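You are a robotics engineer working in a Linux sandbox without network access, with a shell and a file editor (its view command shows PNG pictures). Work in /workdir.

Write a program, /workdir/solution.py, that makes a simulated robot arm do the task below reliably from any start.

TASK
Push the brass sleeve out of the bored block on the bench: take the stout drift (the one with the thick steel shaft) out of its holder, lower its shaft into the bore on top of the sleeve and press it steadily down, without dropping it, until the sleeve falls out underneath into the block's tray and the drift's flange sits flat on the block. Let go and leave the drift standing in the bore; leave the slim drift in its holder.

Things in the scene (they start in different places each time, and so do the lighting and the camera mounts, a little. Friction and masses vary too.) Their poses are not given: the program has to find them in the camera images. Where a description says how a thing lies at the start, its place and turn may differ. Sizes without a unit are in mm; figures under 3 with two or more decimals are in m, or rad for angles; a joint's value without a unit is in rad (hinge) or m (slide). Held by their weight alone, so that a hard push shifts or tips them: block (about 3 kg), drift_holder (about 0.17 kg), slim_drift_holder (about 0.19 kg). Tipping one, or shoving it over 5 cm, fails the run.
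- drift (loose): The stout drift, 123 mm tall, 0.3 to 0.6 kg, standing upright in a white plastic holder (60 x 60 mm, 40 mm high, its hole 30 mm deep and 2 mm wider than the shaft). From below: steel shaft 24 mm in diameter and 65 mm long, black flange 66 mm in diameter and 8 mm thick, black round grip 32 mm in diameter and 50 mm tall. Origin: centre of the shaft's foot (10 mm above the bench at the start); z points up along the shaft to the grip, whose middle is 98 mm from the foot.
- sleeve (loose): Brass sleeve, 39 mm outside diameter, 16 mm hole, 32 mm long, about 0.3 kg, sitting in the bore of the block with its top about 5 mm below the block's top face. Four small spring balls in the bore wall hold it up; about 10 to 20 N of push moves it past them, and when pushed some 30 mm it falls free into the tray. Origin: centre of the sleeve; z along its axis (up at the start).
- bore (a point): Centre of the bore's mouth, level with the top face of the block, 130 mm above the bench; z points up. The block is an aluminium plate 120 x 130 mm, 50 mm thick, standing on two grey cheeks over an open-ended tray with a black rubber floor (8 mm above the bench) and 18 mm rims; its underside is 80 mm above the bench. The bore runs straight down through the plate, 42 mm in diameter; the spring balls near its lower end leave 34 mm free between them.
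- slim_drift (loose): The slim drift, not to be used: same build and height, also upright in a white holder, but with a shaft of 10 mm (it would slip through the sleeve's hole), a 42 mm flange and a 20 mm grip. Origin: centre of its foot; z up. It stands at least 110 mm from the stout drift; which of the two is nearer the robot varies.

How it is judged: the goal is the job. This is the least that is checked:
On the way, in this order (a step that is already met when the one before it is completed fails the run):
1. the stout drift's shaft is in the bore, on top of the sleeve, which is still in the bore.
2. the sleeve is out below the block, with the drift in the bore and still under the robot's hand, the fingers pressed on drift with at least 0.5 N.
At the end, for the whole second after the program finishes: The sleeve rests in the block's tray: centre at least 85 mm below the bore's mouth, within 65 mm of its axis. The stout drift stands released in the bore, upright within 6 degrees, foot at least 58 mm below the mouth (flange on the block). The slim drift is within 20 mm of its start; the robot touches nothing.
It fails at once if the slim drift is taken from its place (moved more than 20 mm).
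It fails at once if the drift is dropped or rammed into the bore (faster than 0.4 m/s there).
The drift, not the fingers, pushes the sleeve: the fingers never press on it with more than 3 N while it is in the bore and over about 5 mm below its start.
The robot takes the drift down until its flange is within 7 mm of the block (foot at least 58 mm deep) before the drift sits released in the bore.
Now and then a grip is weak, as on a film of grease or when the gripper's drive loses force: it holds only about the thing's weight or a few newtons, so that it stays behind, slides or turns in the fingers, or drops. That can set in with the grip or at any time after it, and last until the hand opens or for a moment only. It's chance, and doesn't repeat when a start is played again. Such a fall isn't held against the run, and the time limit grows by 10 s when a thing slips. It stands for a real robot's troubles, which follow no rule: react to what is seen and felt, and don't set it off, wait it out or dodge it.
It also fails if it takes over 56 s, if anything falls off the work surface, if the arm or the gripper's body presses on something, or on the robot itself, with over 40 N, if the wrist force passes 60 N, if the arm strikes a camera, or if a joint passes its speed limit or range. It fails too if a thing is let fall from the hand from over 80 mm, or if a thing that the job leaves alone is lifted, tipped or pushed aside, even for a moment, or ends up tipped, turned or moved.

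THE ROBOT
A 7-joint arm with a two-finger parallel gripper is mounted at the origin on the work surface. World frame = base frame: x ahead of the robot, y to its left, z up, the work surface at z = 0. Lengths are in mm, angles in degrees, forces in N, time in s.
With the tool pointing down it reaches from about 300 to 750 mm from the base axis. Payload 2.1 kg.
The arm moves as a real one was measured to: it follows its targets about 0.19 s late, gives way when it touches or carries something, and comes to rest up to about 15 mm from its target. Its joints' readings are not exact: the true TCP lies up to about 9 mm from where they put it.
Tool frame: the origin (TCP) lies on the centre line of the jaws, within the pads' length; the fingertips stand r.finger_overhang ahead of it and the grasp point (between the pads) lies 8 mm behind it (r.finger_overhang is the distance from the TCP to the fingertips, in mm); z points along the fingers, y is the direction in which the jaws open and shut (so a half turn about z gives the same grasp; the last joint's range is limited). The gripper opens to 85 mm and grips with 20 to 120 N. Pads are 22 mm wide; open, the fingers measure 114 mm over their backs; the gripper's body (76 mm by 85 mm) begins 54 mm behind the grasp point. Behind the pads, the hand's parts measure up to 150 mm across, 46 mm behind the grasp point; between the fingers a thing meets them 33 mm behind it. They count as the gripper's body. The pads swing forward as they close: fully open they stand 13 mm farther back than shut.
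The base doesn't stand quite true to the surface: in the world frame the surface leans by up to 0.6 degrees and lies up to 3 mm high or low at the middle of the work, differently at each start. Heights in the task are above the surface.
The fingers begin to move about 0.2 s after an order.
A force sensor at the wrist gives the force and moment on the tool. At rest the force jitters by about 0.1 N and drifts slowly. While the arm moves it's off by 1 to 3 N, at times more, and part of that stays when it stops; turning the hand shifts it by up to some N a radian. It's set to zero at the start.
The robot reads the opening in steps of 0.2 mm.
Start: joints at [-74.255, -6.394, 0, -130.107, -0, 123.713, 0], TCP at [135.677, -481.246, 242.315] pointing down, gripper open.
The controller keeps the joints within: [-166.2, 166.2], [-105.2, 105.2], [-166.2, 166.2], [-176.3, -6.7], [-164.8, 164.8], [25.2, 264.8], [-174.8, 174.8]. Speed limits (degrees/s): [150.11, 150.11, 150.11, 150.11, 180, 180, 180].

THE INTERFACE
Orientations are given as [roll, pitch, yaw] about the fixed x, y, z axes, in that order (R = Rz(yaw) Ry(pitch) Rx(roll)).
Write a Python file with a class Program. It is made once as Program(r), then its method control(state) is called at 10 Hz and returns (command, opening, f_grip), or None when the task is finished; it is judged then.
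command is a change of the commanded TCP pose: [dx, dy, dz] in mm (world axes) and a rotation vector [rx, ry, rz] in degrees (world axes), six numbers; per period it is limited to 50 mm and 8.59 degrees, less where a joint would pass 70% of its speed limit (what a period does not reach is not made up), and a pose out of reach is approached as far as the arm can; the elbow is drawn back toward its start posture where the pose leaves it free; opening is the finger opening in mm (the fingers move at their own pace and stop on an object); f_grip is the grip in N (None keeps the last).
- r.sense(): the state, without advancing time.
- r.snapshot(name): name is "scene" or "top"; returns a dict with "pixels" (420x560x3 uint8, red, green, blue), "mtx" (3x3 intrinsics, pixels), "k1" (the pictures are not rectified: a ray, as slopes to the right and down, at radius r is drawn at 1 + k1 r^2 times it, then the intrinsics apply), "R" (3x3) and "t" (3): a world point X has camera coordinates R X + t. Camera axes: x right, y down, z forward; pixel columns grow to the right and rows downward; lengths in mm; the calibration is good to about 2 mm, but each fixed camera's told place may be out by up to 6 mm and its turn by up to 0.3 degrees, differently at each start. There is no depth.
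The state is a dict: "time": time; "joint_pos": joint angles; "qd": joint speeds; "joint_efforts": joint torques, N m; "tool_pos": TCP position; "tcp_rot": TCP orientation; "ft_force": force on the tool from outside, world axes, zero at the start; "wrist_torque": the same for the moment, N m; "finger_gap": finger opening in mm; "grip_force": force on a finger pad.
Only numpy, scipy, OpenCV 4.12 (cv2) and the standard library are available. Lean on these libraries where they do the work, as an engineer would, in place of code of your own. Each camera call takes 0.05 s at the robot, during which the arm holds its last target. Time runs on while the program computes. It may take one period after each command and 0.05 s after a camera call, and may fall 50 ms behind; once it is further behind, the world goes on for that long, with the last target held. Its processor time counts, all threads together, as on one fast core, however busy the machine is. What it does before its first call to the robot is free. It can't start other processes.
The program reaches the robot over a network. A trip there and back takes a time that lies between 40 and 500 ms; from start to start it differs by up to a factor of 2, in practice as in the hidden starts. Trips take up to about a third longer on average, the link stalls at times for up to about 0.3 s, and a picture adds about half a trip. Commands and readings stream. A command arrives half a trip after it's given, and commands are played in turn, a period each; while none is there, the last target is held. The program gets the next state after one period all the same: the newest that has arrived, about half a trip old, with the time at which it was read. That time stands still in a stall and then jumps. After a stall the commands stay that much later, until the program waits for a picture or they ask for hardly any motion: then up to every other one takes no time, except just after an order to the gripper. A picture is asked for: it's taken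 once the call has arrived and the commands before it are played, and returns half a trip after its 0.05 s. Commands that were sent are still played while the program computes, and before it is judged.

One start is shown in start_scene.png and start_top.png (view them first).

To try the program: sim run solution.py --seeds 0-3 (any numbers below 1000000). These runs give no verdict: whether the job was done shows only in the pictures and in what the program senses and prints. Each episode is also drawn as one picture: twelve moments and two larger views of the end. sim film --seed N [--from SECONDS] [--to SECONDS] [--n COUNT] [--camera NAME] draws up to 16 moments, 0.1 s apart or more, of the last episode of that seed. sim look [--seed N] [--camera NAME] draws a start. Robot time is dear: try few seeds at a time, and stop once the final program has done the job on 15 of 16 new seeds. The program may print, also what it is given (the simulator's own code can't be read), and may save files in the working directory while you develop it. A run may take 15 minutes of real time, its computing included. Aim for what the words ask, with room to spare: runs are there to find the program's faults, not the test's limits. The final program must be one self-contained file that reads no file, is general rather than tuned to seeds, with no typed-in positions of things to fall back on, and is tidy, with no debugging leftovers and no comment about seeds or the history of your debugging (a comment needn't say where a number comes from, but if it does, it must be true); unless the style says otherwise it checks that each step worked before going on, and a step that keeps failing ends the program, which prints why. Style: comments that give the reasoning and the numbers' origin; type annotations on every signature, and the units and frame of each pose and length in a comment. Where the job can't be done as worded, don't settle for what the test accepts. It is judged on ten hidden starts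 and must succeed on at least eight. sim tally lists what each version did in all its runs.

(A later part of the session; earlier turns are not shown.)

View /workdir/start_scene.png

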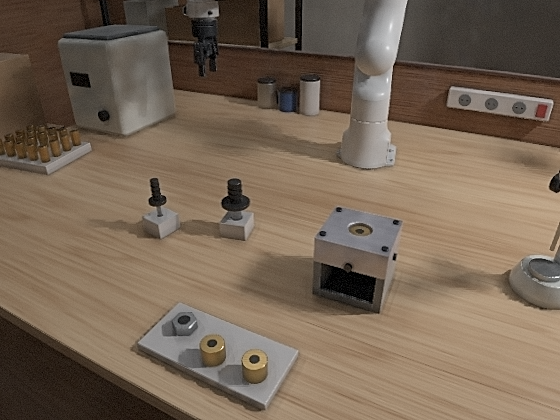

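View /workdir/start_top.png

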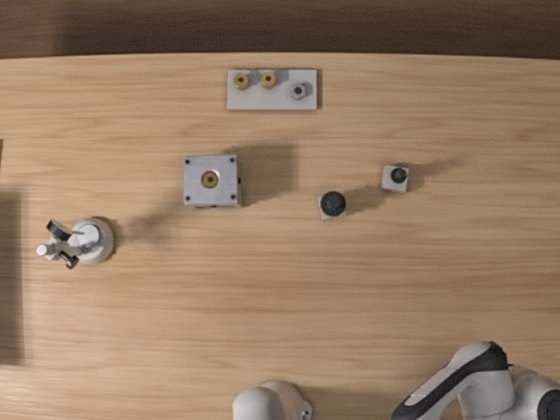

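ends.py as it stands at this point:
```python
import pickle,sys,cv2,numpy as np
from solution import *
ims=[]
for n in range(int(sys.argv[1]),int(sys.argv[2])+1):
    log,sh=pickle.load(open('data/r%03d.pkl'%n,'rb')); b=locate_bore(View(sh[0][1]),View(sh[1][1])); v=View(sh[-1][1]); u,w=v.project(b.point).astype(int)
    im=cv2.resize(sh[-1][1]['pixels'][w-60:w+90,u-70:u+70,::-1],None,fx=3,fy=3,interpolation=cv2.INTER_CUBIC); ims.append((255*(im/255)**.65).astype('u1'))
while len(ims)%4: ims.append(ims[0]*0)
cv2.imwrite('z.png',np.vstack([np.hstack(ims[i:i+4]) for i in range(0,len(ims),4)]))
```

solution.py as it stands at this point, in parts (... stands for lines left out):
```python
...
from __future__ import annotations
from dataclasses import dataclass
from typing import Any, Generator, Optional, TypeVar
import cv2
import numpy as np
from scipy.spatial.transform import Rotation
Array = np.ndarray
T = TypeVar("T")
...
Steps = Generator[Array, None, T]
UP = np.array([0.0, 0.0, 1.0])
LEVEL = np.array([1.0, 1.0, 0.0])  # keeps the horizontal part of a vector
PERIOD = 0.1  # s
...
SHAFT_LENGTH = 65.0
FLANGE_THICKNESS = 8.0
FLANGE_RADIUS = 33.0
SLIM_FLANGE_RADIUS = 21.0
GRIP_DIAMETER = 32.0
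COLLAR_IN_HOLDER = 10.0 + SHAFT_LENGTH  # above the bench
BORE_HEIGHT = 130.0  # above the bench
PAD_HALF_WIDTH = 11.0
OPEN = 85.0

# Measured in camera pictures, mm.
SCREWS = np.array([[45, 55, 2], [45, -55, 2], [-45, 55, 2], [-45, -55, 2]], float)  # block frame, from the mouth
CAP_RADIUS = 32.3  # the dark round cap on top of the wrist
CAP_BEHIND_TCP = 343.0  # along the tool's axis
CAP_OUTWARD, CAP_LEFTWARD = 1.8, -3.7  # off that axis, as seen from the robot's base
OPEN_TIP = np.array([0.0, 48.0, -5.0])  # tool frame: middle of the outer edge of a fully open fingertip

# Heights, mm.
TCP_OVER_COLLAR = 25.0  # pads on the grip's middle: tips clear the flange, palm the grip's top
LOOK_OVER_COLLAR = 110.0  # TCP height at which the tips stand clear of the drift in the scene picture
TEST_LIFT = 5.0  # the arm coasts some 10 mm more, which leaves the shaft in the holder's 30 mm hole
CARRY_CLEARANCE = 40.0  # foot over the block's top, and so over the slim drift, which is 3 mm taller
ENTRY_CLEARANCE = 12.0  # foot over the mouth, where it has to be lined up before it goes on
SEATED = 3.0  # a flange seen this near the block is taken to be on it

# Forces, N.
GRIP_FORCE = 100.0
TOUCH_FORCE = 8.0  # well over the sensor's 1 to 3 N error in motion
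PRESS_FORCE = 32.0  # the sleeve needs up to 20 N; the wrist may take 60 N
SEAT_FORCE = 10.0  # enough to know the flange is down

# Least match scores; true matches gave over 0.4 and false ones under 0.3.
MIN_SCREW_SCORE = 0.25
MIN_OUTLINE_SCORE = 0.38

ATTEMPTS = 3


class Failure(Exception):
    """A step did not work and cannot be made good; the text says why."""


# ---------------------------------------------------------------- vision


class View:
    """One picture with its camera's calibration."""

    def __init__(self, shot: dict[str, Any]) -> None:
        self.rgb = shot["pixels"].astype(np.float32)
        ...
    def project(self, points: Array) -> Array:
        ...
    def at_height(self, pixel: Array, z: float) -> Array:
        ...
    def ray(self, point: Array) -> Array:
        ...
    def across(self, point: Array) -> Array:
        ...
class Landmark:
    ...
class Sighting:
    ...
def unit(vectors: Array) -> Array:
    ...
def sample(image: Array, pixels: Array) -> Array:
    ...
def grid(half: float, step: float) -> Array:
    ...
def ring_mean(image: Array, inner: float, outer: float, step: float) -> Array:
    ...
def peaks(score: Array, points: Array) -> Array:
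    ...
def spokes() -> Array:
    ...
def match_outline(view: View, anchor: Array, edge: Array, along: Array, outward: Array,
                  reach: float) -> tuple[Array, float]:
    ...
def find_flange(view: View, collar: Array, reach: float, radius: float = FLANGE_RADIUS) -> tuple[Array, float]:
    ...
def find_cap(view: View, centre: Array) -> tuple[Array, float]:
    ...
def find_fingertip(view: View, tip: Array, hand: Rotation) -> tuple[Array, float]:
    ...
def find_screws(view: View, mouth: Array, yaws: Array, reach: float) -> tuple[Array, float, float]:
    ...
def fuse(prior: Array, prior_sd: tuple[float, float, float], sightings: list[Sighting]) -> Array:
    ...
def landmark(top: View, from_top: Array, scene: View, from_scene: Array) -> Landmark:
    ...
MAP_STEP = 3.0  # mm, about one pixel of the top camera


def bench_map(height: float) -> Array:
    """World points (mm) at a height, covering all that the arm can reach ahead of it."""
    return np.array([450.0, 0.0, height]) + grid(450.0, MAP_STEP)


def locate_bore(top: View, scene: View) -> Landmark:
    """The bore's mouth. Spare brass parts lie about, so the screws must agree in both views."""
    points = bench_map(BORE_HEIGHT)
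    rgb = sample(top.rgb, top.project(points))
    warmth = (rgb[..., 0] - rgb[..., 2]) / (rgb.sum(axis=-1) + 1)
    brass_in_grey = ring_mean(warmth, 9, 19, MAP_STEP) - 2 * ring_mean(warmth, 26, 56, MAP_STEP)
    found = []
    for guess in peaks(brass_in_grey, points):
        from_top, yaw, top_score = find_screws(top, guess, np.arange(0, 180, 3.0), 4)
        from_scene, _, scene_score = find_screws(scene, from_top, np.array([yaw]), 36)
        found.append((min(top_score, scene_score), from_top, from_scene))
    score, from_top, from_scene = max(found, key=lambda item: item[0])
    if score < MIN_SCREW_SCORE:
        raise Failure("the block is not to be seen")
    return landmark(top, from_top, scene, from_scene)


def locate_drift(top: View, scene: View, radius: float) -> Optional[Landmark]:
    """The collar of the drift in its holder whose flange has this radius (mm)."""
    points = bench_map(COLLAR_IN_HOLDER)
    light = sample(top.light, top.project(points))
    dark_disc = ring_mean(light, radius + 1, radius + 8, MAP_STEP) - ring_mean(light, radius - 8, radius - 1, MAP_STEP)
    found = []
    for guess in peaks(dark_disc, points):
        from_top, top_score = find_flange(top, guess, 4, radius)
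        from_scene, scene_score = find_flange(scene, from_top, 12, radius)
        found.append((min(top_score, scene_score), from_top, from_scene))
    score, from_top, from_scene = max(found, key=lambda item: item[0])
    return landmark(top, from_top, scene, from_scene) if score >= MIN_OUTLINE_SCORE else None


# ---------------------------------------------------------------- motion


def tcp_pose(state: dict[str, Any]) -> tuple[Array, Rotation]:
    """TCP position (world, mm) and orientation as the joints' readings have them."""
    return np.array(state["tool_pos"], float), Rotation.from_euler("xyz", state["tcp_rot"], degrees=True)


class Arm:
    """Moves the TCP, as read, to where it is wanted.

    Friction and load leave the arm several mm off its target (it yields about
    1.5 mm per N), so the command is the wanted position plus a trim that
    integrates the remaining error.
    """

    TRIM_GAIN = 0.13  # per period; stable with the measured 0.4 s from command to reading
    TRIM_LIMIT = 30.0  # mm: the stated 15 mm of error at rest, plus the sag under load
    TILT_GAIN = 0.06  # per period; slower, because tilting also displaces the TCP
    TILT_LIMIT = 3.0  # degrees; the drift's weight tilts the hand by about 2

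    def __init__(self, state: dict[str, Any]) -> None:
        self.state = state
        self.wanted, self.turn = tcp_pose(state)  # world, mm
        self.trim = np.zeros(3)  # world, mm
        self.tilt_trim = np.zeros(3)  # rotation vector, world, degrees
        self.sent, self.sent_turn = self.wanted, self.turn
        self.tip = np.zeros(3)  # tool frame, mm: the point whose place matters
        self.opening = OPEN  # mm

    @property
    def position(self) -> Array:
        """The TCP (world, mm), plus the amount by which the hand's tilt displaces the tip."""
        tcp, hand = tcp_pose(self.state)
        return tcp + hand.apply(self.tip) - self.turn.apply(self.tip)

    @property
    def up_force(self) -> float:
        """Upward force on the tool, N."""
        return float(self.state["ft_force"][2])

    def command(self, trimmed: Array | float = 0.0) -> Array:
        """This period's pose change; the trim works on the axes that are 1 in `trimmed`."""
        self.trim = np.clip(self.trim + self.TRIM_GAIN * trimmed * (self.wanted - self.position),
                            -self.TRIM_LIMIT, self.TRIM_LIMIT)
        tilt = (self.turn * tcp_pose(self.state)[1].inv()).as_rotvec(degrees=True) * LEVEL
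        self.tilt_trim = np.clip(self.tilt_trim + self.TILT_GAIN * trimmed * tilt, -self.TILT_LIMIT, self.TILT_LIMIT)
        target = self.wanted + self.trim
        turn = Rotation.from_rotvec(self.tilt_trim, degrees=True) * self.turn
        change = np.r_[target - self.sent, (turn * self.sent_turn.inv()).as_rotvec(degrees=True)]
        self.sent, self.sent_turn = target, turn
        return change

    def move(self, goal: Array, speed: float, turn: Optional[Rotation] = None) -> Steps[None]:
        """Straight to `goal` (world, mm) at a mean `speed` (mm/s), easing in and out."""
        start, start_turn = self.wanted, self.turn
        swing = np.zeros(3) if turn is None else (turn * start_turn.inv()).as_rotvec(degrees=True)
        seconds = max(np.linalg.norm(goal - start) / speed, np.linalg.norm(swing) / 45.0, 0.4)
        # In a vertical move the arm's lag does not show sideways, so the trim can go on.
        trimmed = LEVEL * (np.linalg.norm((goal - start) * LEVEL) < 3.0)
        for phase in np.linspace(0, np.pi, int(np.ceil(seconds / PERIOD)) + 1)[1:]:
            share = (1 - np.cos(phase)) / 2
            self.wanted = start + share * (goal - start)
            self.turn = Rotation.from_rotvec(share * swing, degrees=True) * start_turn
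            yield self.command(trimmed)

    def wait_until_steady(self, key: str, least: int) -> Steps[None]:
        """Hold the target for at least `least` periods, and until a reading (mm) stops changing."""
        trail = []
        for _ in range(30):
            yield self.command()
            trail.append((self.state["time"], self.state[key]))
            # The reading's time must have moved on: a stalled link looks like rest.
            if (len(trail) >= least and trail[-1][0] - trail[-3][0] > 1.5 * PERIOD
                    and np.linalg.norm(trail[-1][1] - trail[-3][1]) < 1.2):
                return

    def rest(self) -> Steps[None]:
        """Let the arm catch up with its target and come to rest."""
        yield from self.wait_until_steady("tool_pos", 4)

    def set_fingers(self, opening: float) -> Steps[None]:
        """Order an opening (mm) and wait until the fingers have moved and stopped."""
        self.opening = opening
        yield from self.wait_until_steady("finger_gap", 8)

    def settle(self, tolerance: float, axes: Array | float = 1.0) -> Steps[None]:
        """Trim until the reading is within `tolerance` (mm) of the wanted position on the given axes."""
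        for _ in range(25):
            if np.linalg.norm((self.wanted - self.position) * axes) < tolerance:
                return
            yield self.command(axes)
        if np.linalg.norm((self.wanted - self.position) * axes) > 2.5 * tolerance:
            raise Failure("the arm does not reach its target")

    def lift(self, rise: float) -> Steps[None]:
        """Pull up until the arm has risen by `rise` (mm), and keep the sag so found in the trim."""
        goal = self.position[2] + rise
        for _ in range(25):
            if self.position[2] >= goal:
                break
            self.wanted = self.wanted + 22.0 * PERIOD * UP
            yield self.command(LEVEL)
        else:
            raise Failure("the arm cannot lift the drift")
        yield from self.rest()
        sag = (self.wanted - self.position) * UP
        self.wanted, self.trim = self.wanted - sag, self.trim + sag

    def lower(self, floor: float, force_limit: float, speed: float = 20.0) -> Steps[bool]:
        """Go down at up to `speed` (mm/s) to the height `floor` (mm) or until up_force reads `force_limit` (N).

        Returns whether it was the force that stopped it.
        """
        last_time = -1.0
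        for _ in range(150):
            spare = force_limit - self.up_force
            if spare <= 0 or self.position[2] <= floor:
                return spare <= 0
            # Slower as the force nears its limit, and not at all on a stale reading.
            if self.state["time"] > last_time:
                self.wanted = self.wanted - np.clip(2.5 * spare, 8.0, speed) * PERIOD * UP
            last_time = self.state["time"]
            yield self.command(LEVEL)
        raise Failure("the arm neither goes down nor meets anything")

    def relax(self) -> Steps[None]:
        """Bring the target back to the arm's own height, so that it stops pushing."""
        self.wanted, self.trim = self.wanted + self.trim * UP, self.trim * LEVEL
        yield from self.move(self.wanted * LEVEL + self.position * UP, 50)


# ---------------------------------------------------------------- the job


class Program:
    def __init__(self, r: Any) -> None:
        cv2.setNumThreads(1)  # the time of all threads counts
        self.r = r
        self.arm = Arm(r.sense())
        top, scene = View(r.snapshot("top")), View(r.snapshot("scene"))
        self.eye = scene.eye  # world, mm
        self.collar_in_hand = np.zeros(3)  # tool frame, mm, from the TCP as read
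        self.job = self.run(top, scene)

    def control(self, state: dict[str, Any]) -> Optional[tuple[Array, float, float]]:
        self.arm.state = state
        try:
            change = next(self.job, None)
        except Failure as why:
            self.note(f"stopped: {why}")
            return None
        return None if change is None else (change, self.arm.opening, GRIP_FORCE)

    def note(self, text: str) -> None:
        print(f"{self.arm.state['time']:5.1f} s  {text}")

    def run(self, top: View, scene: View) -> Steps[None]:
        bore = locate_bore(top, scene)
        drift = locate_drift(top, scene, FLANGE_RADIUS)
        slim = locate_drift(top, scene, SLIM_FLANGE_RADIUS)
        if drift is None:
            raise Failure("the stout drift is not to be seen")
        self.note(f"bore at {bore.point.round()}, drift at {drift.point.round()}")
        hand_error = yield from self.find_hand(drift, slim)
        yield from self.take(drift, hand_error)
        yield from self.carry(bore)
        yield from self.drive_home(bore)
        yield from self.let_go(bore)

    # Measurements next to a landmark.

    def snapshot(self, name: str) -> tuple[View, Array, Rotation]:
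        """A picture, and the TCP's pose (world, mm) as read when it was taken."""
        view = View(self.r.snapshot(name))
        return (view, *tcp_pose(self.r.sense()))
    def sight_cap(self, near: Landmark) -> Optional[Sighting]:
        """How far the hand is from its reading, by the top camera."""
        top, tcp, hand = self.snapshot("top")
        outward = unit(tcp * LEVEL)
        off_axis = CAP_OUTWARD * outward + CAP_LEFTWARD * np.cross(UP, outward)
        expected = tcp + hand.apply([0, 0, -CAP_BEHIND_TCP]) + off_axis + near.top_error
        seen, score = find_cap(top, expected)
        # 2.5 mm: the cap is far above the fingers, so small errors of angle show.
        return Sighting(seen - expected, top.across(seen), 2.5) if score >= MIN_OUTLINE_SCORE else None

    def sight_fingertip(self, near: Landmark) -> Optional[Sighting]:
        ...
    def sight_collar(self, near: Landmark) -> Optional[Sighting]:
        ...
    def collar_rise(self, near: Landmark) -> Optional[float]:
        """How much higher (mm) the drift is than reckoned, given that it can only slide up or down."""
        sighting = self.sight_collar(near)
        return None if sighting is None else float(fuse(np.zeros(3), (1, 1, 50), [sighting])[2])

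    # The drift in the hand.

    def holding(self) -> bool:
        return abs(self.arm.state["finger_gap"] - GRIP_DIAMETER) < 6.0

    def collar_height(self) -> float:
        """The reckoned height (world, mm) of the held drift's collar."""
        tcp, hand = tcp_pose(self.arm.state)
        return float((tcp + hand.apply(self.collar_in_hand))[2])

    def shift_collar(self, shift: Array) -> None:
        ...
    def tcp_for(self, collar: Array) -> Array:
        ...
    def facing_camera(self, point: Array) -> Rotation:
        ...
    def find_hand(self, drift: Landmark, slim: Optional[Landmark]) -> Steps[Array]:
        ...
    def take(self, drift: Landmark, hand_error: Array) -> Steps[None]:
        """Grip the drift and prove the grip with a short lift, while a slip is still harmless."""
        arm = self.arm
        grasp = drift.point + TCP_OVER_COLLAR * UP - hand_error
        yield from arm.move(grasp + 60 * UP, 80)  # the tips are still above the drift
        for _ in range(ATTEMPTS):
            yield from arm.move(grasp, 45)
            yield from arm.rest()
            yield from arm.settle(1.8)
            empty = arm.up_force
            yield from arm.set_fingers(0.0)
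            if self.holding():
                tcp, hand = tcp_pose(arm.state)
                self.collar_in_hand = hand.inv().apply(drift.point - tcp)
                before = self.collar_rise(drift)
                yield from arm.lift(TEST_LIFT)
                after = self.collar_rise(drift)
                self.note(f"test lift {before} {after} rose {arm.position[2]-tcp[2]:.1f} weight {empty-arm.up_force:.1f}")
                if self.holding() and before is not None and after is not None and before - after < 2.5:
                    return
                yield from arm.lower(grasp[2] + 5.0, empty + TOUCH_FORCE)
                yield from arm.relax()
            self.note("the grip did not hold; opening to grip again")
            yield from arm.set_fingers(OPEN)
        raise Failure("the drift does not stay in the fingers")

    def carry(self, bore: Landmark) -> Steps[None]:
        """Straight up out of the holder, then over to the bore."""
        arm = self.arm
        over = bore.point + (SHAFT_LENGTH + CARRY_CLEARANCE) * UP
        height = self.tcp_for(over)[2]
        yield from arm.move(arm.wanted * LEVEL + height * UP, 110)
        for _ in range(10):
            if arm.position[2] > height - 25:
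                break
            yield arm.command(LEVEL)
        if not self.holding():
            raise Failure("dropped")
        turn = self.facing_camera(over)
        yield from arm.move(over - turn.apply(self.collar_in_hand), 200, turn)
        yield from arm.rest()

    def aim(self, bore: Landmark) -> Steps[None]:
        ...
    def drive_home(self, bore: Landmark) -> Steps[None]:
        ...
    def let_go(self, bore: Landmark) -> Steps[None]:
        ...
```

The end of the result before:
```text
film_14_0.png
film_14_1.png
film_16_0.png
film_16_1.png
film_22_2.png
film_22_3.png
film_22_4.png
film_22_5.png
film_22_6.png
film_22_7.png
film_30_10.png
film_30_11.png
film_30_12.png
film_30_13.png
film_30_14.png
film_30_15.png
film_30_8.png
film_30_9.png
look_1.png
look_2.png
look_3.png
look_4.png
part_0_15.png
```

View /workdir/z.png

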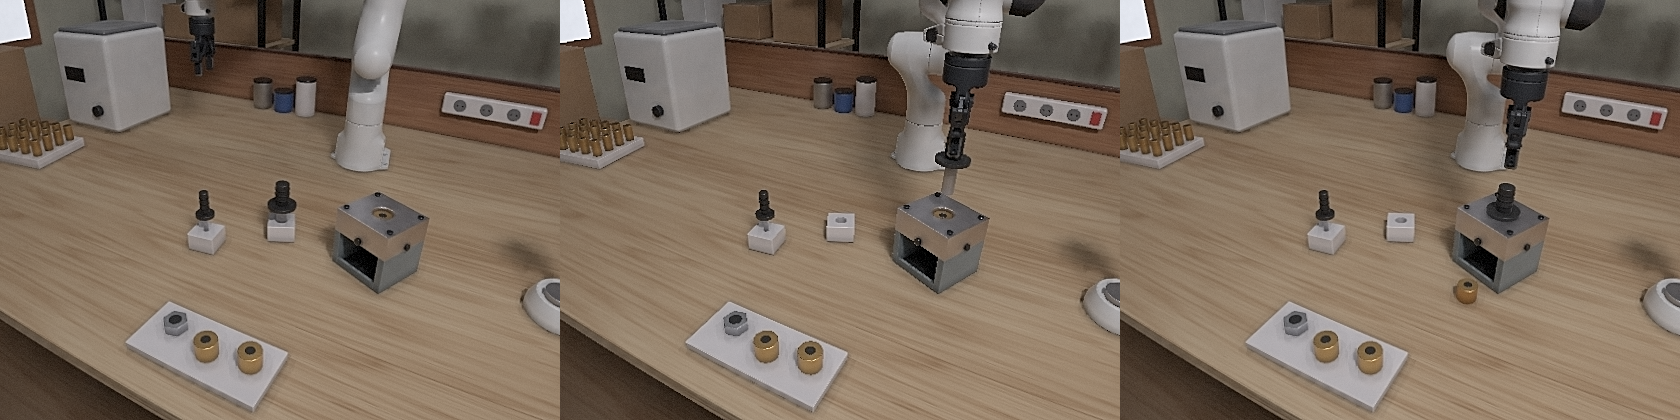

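```bash
cd /workdir; cp solution.py v5.py; cat > edit.py <<'E'
s=open('solution.py').read()
def rep(a,b):
    global s
    assert s.count(a)==1,a
    s=s.replace(a,b)
def between(a,b,new):
    global s
    i=s.index(a); j=s.index(b,i) if b else len(s)
    s=s[:i]+new+s[j:]
rep("SEATED = 3.0  # a flange seen this near the block is taken to be on it","SEATED = 4.5  # a flange seen this near the block is on it; seated ones measured up to 2.7")
rep("OPEN = 85.0\n","SLEEVE_RECESS = 5.0\nOPEN = 85.0\n")
rep("ATTEMPTS = 3\n",'''# The spring balls flick the sleeve into a spin as it leaves them, enough to
# take it over the rim at the tray's open ends. Leaning the drift across the
# tray makes a ball on a closed side let go first, so that the sleeve tumbles
# against a cheek. The lean has to outweigh the hand's own tilt of about 1 degree.
LEAN = 3.5  # degrees

ATTEMPTS = 3
''')
rep('''# ---------------------------------------------------------------- vision
''','''class Dropped(Exception):
    """The drift has left the fingers."""


# ---------------------------------------------------------------- vision
''')
between("def locate_bore","    points = bench_map(BORE",'''def locate_bore(top: View, scene: View) -> tuple[Landmark, Array]:
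    """The bore's mouth, and the unit vector (world) along the tray toward one of its open ends.

    Spare brass parts lie about, so the screws must agree in both views.
    """
''')
rep('''from_top, from_scene))
    score, from_top, from_scene = max(found, key=lambda item: item[0])
    if score < MIN_SCREW''','''from_top, from_scene, np.radians(yaw)))
    score, from_top, from_scene, yaw = max(found, key=lambda item: item[0])
    if score < MIN_SCREW''')
rep('''    return landmark(top, from_top, scene, from_scene)


def locate_drift(top: View, scene: View, radius: float) -> Optional[Landmark]:
    """The collar of the drift in its holder whose flange has this radius (mm)."""
    points = bench_map(COLLAR_IN_HOLDER)
''','''    return landmark(top, from_top, scene, from_scene), np.array([np.cos(yaw), np.sin(yaw), 0.0])


def locate_drift(top: View, scene: View, radius: float, height: float) -> Optional[Landmark]:
    """The collar of an upright drift with a flange of this radius at this height over the bench (mm)."""
    points = bench_map(height)
''')
rep('''

# ---------------------------------------------------------------- motion''','''

def change_beside_block(before: View, after: View, bore: Array, holder: Array) -> float:
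    """Greatest change of log brightness over a sleeve-sized patch of bench near the block, seen from above.

    `bore` and `holder` (world, mm) mark where things were meant to change.
    """
    points = bore * LEVEL + 20.0 * UP + grid(240.0, MAP_STEP)
    pixels = after.project(points)
    change = sample(after.light, pixels) - sample(before.light, pixels)
    change = ring_mean(np.abs(change - np.median(change)), 0, 18, MAP_STEP)
    for place, radius in ((bore, 65.0), (holder, 75.0)):
        drawn_at = after.at_height(after.project(place), 20.0)
        change[np.linalg.norm(points - drawn_at, axis=-1) < radius] = 0.0
    return float(change.max())


# ---------------------------------------------------------------- motion''')
rep('''        self.opening = OPEN  # mm
''','''        self.opening = OPEN  # mm
        self.carrying = False  # while set, any motion ends at once if the fingers come up empty
''')
rep('''    def command(self, trimmed: Array | float = 0.0) -> Array:
        """This period's pose change; the trim works on the axes that are 1 in `trimmed`."""
''','''    @property
    def holding(self) -> bool:
        """Whether the fingers stand at the width of the stout drift's grip."""
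        return abs(self.state["finger_gap"] - GRIP_DIAMETER) < 6.0

    def command(self, trimmed: Array | float = 0.0) -> Array:
        """This period's pose change (world; mm, degrees). The trim works on the axes that are 1 in `trimmed`."""
        if self.carrying and not self.holding:
            raise Dropped
''')
rep('''        for _ in range(25):
            if self.position[2] >= goal''','''        for _ in range(40):
            if self.position[2] >= goal''')
between("    def run(self","    # Measurements next",'''    def run(self, first_top: View, scene: View) -> Steps[None]:
        bore, along_tray = locate_bore(first_top, scene)
        drift = locate_drift(first_top, scene, FLANGE_RADIUS, COLLAR_IN_HOLDER)
        slim = locate_drift(first_top, scene, SLIM_FLANGE_RADIUS, COLLAR_IN_HOLDER)
        if drift is None:
            raise Failure("the stout drift is not to be seen")
        holder = drift.point
        self.note(f"bore at {bore.point.round()}, drift at {drift.point.round()}")
        for _ in range(ATTEMPTS):
            hand_error = yield from self.find_hand(drift, slim)
            yield from self.take(drift, hand_error)
            try:
                yield from self.carry(bore, along_tray)
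                yield from self.drive_home(bore)
                break
            except Dropped:
                self.note("the drift slipped out of the fingers")
                yield from self.let_go()
                drift = self.find_dropped_drift(bore)
        else:
            raise Failure("the drift keeps slipping out")
        yield from self.let_go()
        self.inspect(first_top, bore, holder)

''')
between("    def holding(self) -> bool:\n        return abs(self.arm","    def collar_height","")
s=s.replace("self.holding()","arm.holding")
rep('''        self.eye = scene.eye  # world, mm
''','''        self.eye = scene.eye  # world, mm
        self.home, self.home_turn = self.arm.wanted, self.arm.turn  # world, mm; clear of both cameras' views
''')
between('''                self.note(f"test lift''','''                yield from arm.lower(grasp''','''                if before is None or after is None:
                    followed = empty - arm.up_force > 2.0  # N; the drift weighs at least 3
                else:
                    followed = before - after < 2.5
                if arm.holding and followed:
                    self.note(f"holding the drift, which weighs {empty - arm.up_force:.1f} N")
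                    arm.carrying = True
                    return
''')
between("    def carry(",None,'''    def carry(self, bore: Landmark, along_tray: Array) -> Steps[None]:
        """Straight up out of the holder, then over to the bore, taking on the lean on the way."""
        arm = self.arm
        over = bore.point + (SHAFT_LENGTH + CARRY_CLEARANCE) * UP
        height = self.tcp_for(over)[2]
        yield from arm.move(arm.wanted * LEVEL + height * UP, 110)
        for _ in range(10):
            if arm.position[2] > height - 25:
                break
            yield arm.command(LEVEL)
        # Of the two cheeks, the sleeve is sent to the one whose inside the scene camera sees.
        side = np.sign(np.cross(UP, along_tray) @ (self.eye - over))
        turn = Rotation.from_rotvec(-side * LEAN * along_tray, degrees=True) * self.facing_camera(over)
        yield from arm.move(bore.point + CARRY_CLEARANCE * UP - turn.apply(self.foot_in_hand), 200, turn)
        yield from arm.rest()

    def aim(self, bore: Landmark) -> Steps[None]:
        """Measure the held drift against the bore and bring its foot down to just over the mouth."""
        arm = self.arm
        collar = self.sight_collar(bore) or self.sight_collar(bore)
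        if collar is None:
            raise Failure("the drift is not to be seen in the hand")
        sightings = [collar]
        cap = self.sight_cap(bore)
        if cap is not None:
            # Along the jaws the drift is on the hand's axis, which the cap shows.
            jaws = arm.turn.apply([0, 1, 0])
            sightings.append(Sighting(cap.value - arm.turn.apply(self.collar_in_hand), np.outer(jaws, jaws), cap.sd))
        shift = fuse(np.zeros(3), (6, 6, 8), sightings)  # loose in height, as the drift may have slid
        self.shift_collar(shift)
        self.note(f"drift is {shift.round(1)} mm from where it was reckoned, by {len(sightings)} cameras")
        arm.tip = self.foot_in_hand
        entry = bore.point + ENTRY_CLEARANCE * UP - arm.turn.apply(self.foot_in_hand)
        arm.wanted = entry * LEVEL + arm.wanted * UP
        # Only downward from here on: a reversal of the joints' friction throws the foot 7 mm sideways.
        yield from arm.lower(entry[2], arm.up_force + TOUCH_FORCE, 14)
        yield from arm.settle(2.5, LEVEL)

    def drive_home(self, bore: Landmark) -> Steps[None]:
        """Press until the flange is seen on the block, which leaves the sleeve no room in the bore."""
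        arm = self.arm
        hanging = arm.up_force
        yield from self.aim(bore)
        for _ in range(ATTEMPTS):
            blocked = yield from arm.lower(self.tcp_for(bore.point + 17 * UP)[2], hanging + PRESS_FORCE)
            if not blocked:
                # The sleeve is gone by now: stand the drift up about its foot and set it down lightly.
                upright = self.facing_camera(bore.point)
                swing = (arm.turn.apply(arm.tip) - upright.apply(arm.tip)) * LEVEL
                yield from arm.move(arm.wanted + swing, 8, upright)
                yield from arm.lower(self.tcp_for(bore.point - 25 * UP)[2], hanging + SEAT_FORCE)
            yield from arm.rest()
            rise = self.collar_rise(bore)
            if rise is None:
                raise Failure("the drift is not to be seen at the bore")
            self.shift_collar(rise * UP)
            gap = self.collar_height() - bore.point[2]
            self.note(f"flange is {gap:.1f} mm over the block at a push of {arm.up_force - hanging:.0f} N")
            if gap < SEATED:
                return
            if blocked and gap > SHAFT_LENGTH - 15:
                # Stopped at the mouth, so it may be standing on the rim.
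                yield from arm.relax()
                yield from arm.lift(CARRY_CLEARANCE - 10)
                yield from self.aim(bore)
        raise Failure("the drift does not go down")

    def let_go(self) -> Steps[None]:
        """Stop pushing, open the fingers, rise clear of everything and go back out of the cameras' way."""
        arm = self.arm
        arm.carrying = False
        yield from arm.relax()
        yield from arm.set_fingers(OPEN)
        if arm.state["finger_gap"] < 70:
            raise Failure("the fingers do not open")
        arm.tip = np.zeros(3)
        clear = BORE_HEIGHT + 150.0  # over a drift standing on the block
        yield from arm.move(arm.wanted * LEVEL + clear * UP, 110)
        yield from arm.rest()
        yield from arm.move(self.home * LEVEL + clear * UP, 250, self.home_turn)
        yield from arm.move(self.home, 100)
        yield from arm.rest()

    def seated(self, scene: View, bore: Landmark) -> bool:
        """Whether the picture shows the drift's flange on the block, over the bore."""
        expected = bore.point + bore.scene_error
        seen, score = find_flange(scene, expected, 10)
        print(seen - expected, score)
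        return bool(score >= MIN_OUTLINE_SCORE and np.linalg.norm(seen - expected) < 11)  # 9 mm of play

    def find_dropped_drift(self, bore: Landmark) -> Landmark:
        """The drift, if it has landed upright: back in its holder, or on the sleeve."""
        top, scene = self.snapshot("top")[0], self.snapshot("scene")[0]
        if self.seated(scene, bore):
            raise Failure("the drift slid home by itself; the sleeve is out and there is nothing left to press")
        for height in (COLLAR_IN_HOLDER, BORE_HEIGHT - SLEEVE_RECESS + SHAFT_LENGTH):
            drift = locate_drift(top, scene, FLANGE_RADIUS, height)
            if drift is not None:
                return drift
        raise Failure("the drift has fallen over and cannot be gripped from above")

    def inspect(self, first_top: View, bore: Landmark, holder: Array) -> None:
        """Check that the drift stayed and that the sleeve, mostly hidden in the tray, is not on the bench."""
        top, scene = self.snapshot("top")[0], self.snapshot("scene")[0]
        if not self.seated(scene, bore):
            raise Failure("the drift is not standing in the bore")
        change = change_beside_block(first_top, top, bore.point, holder)
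        print(change)
        if change > 0.2:
            raise Failure("the sleeve seems to have jumped out of the tray")
        self.note("done: the drift stands in the bore and the sleeve has stayed in the tray")
''')
rep('''    def collar_height(''','''    @property
    def foot_in_hand(self) -> Array:
        """The centre of the shaft's foot (tool frame, mm)."""
        return self.collar_in_hand + [0, 0, SHAFT_LENGTH]

    def collar_height(''')
rep('''        # 2.5 mm: the cap is far above the fingers, so small errors of angle show.
        return Sighting(seen - expected, top.across(seen), 2.5)''','''        # 2 mm: the cap is far above the fingers, so small errors of angle show.
        return Sighting(seen - expected, top.across(seen), 2.0)''')
open('solution.py','w').write(s)
E
python3 edit.py
cat > ends.py <<'E'
import pickle,sys,cv2,numpy as np
from solution import *
ims=[]
for n in range(int(sys.argv[1]),int(sys.argv[2])+1):
    log,sh=pickle.load(open('data/r%03d.pkl'%n,'rb')); b,_=locate_bore(View(sh[0][1]),View(sh[1][1]))
    for k in (-1,-2):
        v=View(sh[k][1]); u,w=v.project(b.point).astype(int)+100; im=cv2.copyMakeBorder(sh[k][1]['pixels'],100,100,100,100,0)
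        im=cv2.resize(im[w-60:w+90,u-70:u+70,::-1],None,fx=3,fy=3,interpolation=cv2.INTER_CUBIC); im=(255*(im/255)**.6).astype('u1'); cv2.putText(im,str(n),(5,25),0,.8,(0,0,255),2); ims.append(im)
while len(ims)%4: ims.append(ims[0]*0)
cv2.imwrite('z.png',np.vstack([np.hstack(ims[i:i+4]) for i in range(0,len(ims),4)]))
E
cat solution.py tail.py > dev.py; sim run dev.py --seeds 8-15 | grep -v drawn; python3 ends.py 30 37
```

View /workdir/z.png

```text
seed 8: ran (32.03 s, 0.12 s of it while the program computed)
  peaks (forces smoothed over 0.04 s; joint_speed as a share of its limit): {'wrist_N': 9.94, 'joint_speed': 0.28}
  printed:
    data/r032.pkl
      0.4 s  bore at [416.  97. 129.], drift at [ 545. -163.   74.]
      3.8 s  hand is [ 1.1  4.4 -0.2] mm from its reading, by 2 cameras
      9.8 s  holding the drift, which weighs 4.0 N
     13.6 s  drift is [-3.7  0.7 -0.2] mm from where it was reckoned, by 2 cameras
     23.1 s  flange is 0.6 mm over the block at a push of 14 N
    [ 4.95845612e+00 -5.89504120e-02  2.84217094e-14] 0.5536195635795593
    0.13615456223487854
     30.2 s  done: the drift stands in the bore and the sleeve has stayed in the tray
seed 9: ran (35.26 s, 0.17 s of it while the program computed)
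  peaks (forces smoothed over 0.04 s; joint_speed as a share of its limit): {'wrist_N': 6.98, 'joint_speed': 0.29}
  printed:
    data/r030.pkl
      0.3 s  bore at [678.  97. 130.], drift at [ 679. -209.   75.]
      4.1 s  hand is [2.  9.9 2.4] mm from its reading, by 2 cameras
     11.9 s  holding the drift, which weighs 4.9 N
     15.6 s  drift is [-3.8  2.4  2. ] mm from where it was reckoned, by 2 cameras
     25.7 s  flange is 1.8 mm over the block at a push of 11 N
    [-1.54970461 -1.01952653  0.        ] 0.7299051284790039
    0.1751870959997177
     33.4 s  done: the drift stands in the bore and the sleeve has stayed in the tray
seed 10: ran (32.1 s, 0.12 s of it while the program computed)
  peaks (forces smoothed over 0.04 s; joint_speed as a share of its limit): {'wrist_N': 6.19, 'joint_speed': 0.27}
  printed:
    data/r031.pkl
      0.3 s  bore at [535.  58. 130.], drift at [ 388. -219.   75.]
      2.7 s  hand is [-0.   6.9 -0.6] mm from its reading, by 2 cameras
      8.7 s  holding the drift, which weighs 4.4 N
     12.8 s  drift is [-4.3  1.3  0.9] mm from where it was reckoned, by 2 cameras
     23.1 s  flange is 0.0 mm over the block at a push of 11 N
    [ 3.54594611 -0.26492564  0.        ] 0.4760870337486267
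    0.1589607447385788
     30.2 s  done: the drift stands in the bore and the sleeve has stayed in the tray
seed 11: ran (34.4 s, 0.07 s of it while the program computed)
  peaks (forces smoothed over 0.04 s; joint_speed as a share of its limit): {'wrist_N': 6.62, 'joint_speed': 0.31}
  printed:
    data/r033.pkl
      0.3 s  bore at [422. 220. 129.], drift at [ 524. -179.   75.]
      3.4 s  hand is [-3.5  4.5  1.4] mm from its reading, by 2 cameras
     11.4 s  holding the drift, which weighs 5.0 N
     15.7 s  drift is [-7.  -4.2  1.9] mm from where it was reckoned, by 2 cameras
     25.2 s  flange is 0.6 mm over the block at a push of 11 N
    [-6.17479212e-01  3.20846464e+00  1.42108547e-14] 0.5964787602424622
    0.18152032792568207
     32.6 s  done: the drift stands in the bore and the sleeve has stayed in the tray
seed 12: ran (33.39 s, 0.17 s of it while the program computed)
  peaks (forces smoothed over 0.04 s; joint_speed as a share of its limit): {'wrist_N': 7.58, 'joint_speed': 0.29}
  printed:
    data/r034.pkl
      0.4 s  bore at [515. 119. 130.], drift at [ 420. -265.   75.]
      3.1 s  hand is [ 1.2  8.  -1.1] mm from its reading, by 2 cameras
      9.9 s  holding the drift, which weighs 5.6 N
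     14.3 s  drift is [-6.8  2.1 -0.2] mm from where it was reckoned, by 2 cameras
     24.0 s  flange is -0.7 mm over the block at a push of 11 N
    [3.43913392e+00 5.98021334e-01 2.84217094e-14] 0.704017698764801
    0.16751261055469513
     31.4 s  done: the drift stands in the bore and the sleeve has stayed in the tray
seed 13: ran (34.26 s, 0.17 s of it while the program computed)
  peaks (forces smoothed over 0.04 s; joint_speed as a share of its limit): {'wrist_N': 7.4, 'joint_speed': 0.3}
  printed:
    data/r035.pkl
      0.4 s  bore at [673. 192. 131.], drift at [546. -78.  76.]
      4.1 s  hand is [ 0.6  8.9 -0.3] mm from its reading, by 2 cameras
     10.3 s  holding the drift, which weighs 4.6 N
     14.5 s  drift is [-4.6  1.9  0.4] mm from where it was reckoned, by 2 cameras
     24.2 s  flange is 1.4 mm over the block at a push of 12 N
    [-4.47622451e-01 -1.45804551e+00  8.52651283e-14] 0.6889269351959229
    0.13798965513706207
     32.4 s  done: the drift stands in the bore and the sleeve has stayed in the tray
seed 14: ran (35.5 s, 0.27 s of it while the program computed)
  peaks (forces smoothed over 0.04 s; joint_speed as a share of its limit): {'wrist_N': 8.25, 'joint_speed': 0.28}
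  printed:
    data/r036.pkl
      0.4 s  bore at [500. 210. 129.], drift at [ 509. -157.   75.]
      3.6 s  hand is [-0.7  9.4  0.1] mm from its reading, by 2 cameras
     11.8 s  holding the drift, which weighs 5.6 N
     16.4 s  drift is [-8.4 -0.3  2.6] mm from where it was reckoned, by 2 cameras
     26.0 s  flange is 2.0 mm over the block at a push of 13 N
    [ 0.12228641 -0.21391464  0.        ] 0.5477785468101501
    0.17153596878051758
     33.7 s  done: the drift stands in the bore and the sleeve has stayed in the tray
seed 15: ran (35.21 s, 0.17 s of it while the program computed)
  peaks (forces smoothed over 0.04 s; joint_speed as a share of its limit): {'wrist_N': 6.93, 'joint_speed': 0.31}
  printed:
    data/r037.pkl
      0.4 s  bore at [487. 194. 130.], drift at [478. -28.  74.]
      3.9 s  hand is [-0.   8.1  0.6] mm from its reading, by 2 cameras
     10.7 s  holding the drift, which weighs 4.7 N
     14.4 s  drift is [-3.9 -1.2 -1.3] mm from where it was reckoned, by 2 cameras
     25.6 s  flange is 0.7 mm over the block at a push of 11 N
    [-0.07594513  1.95596925  0.        ] 0.6154210567474365
    0.16294068098068237
     33.3 s  done: the drift stands in the bore and the sleeve has stayed in the tray
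8 run
```

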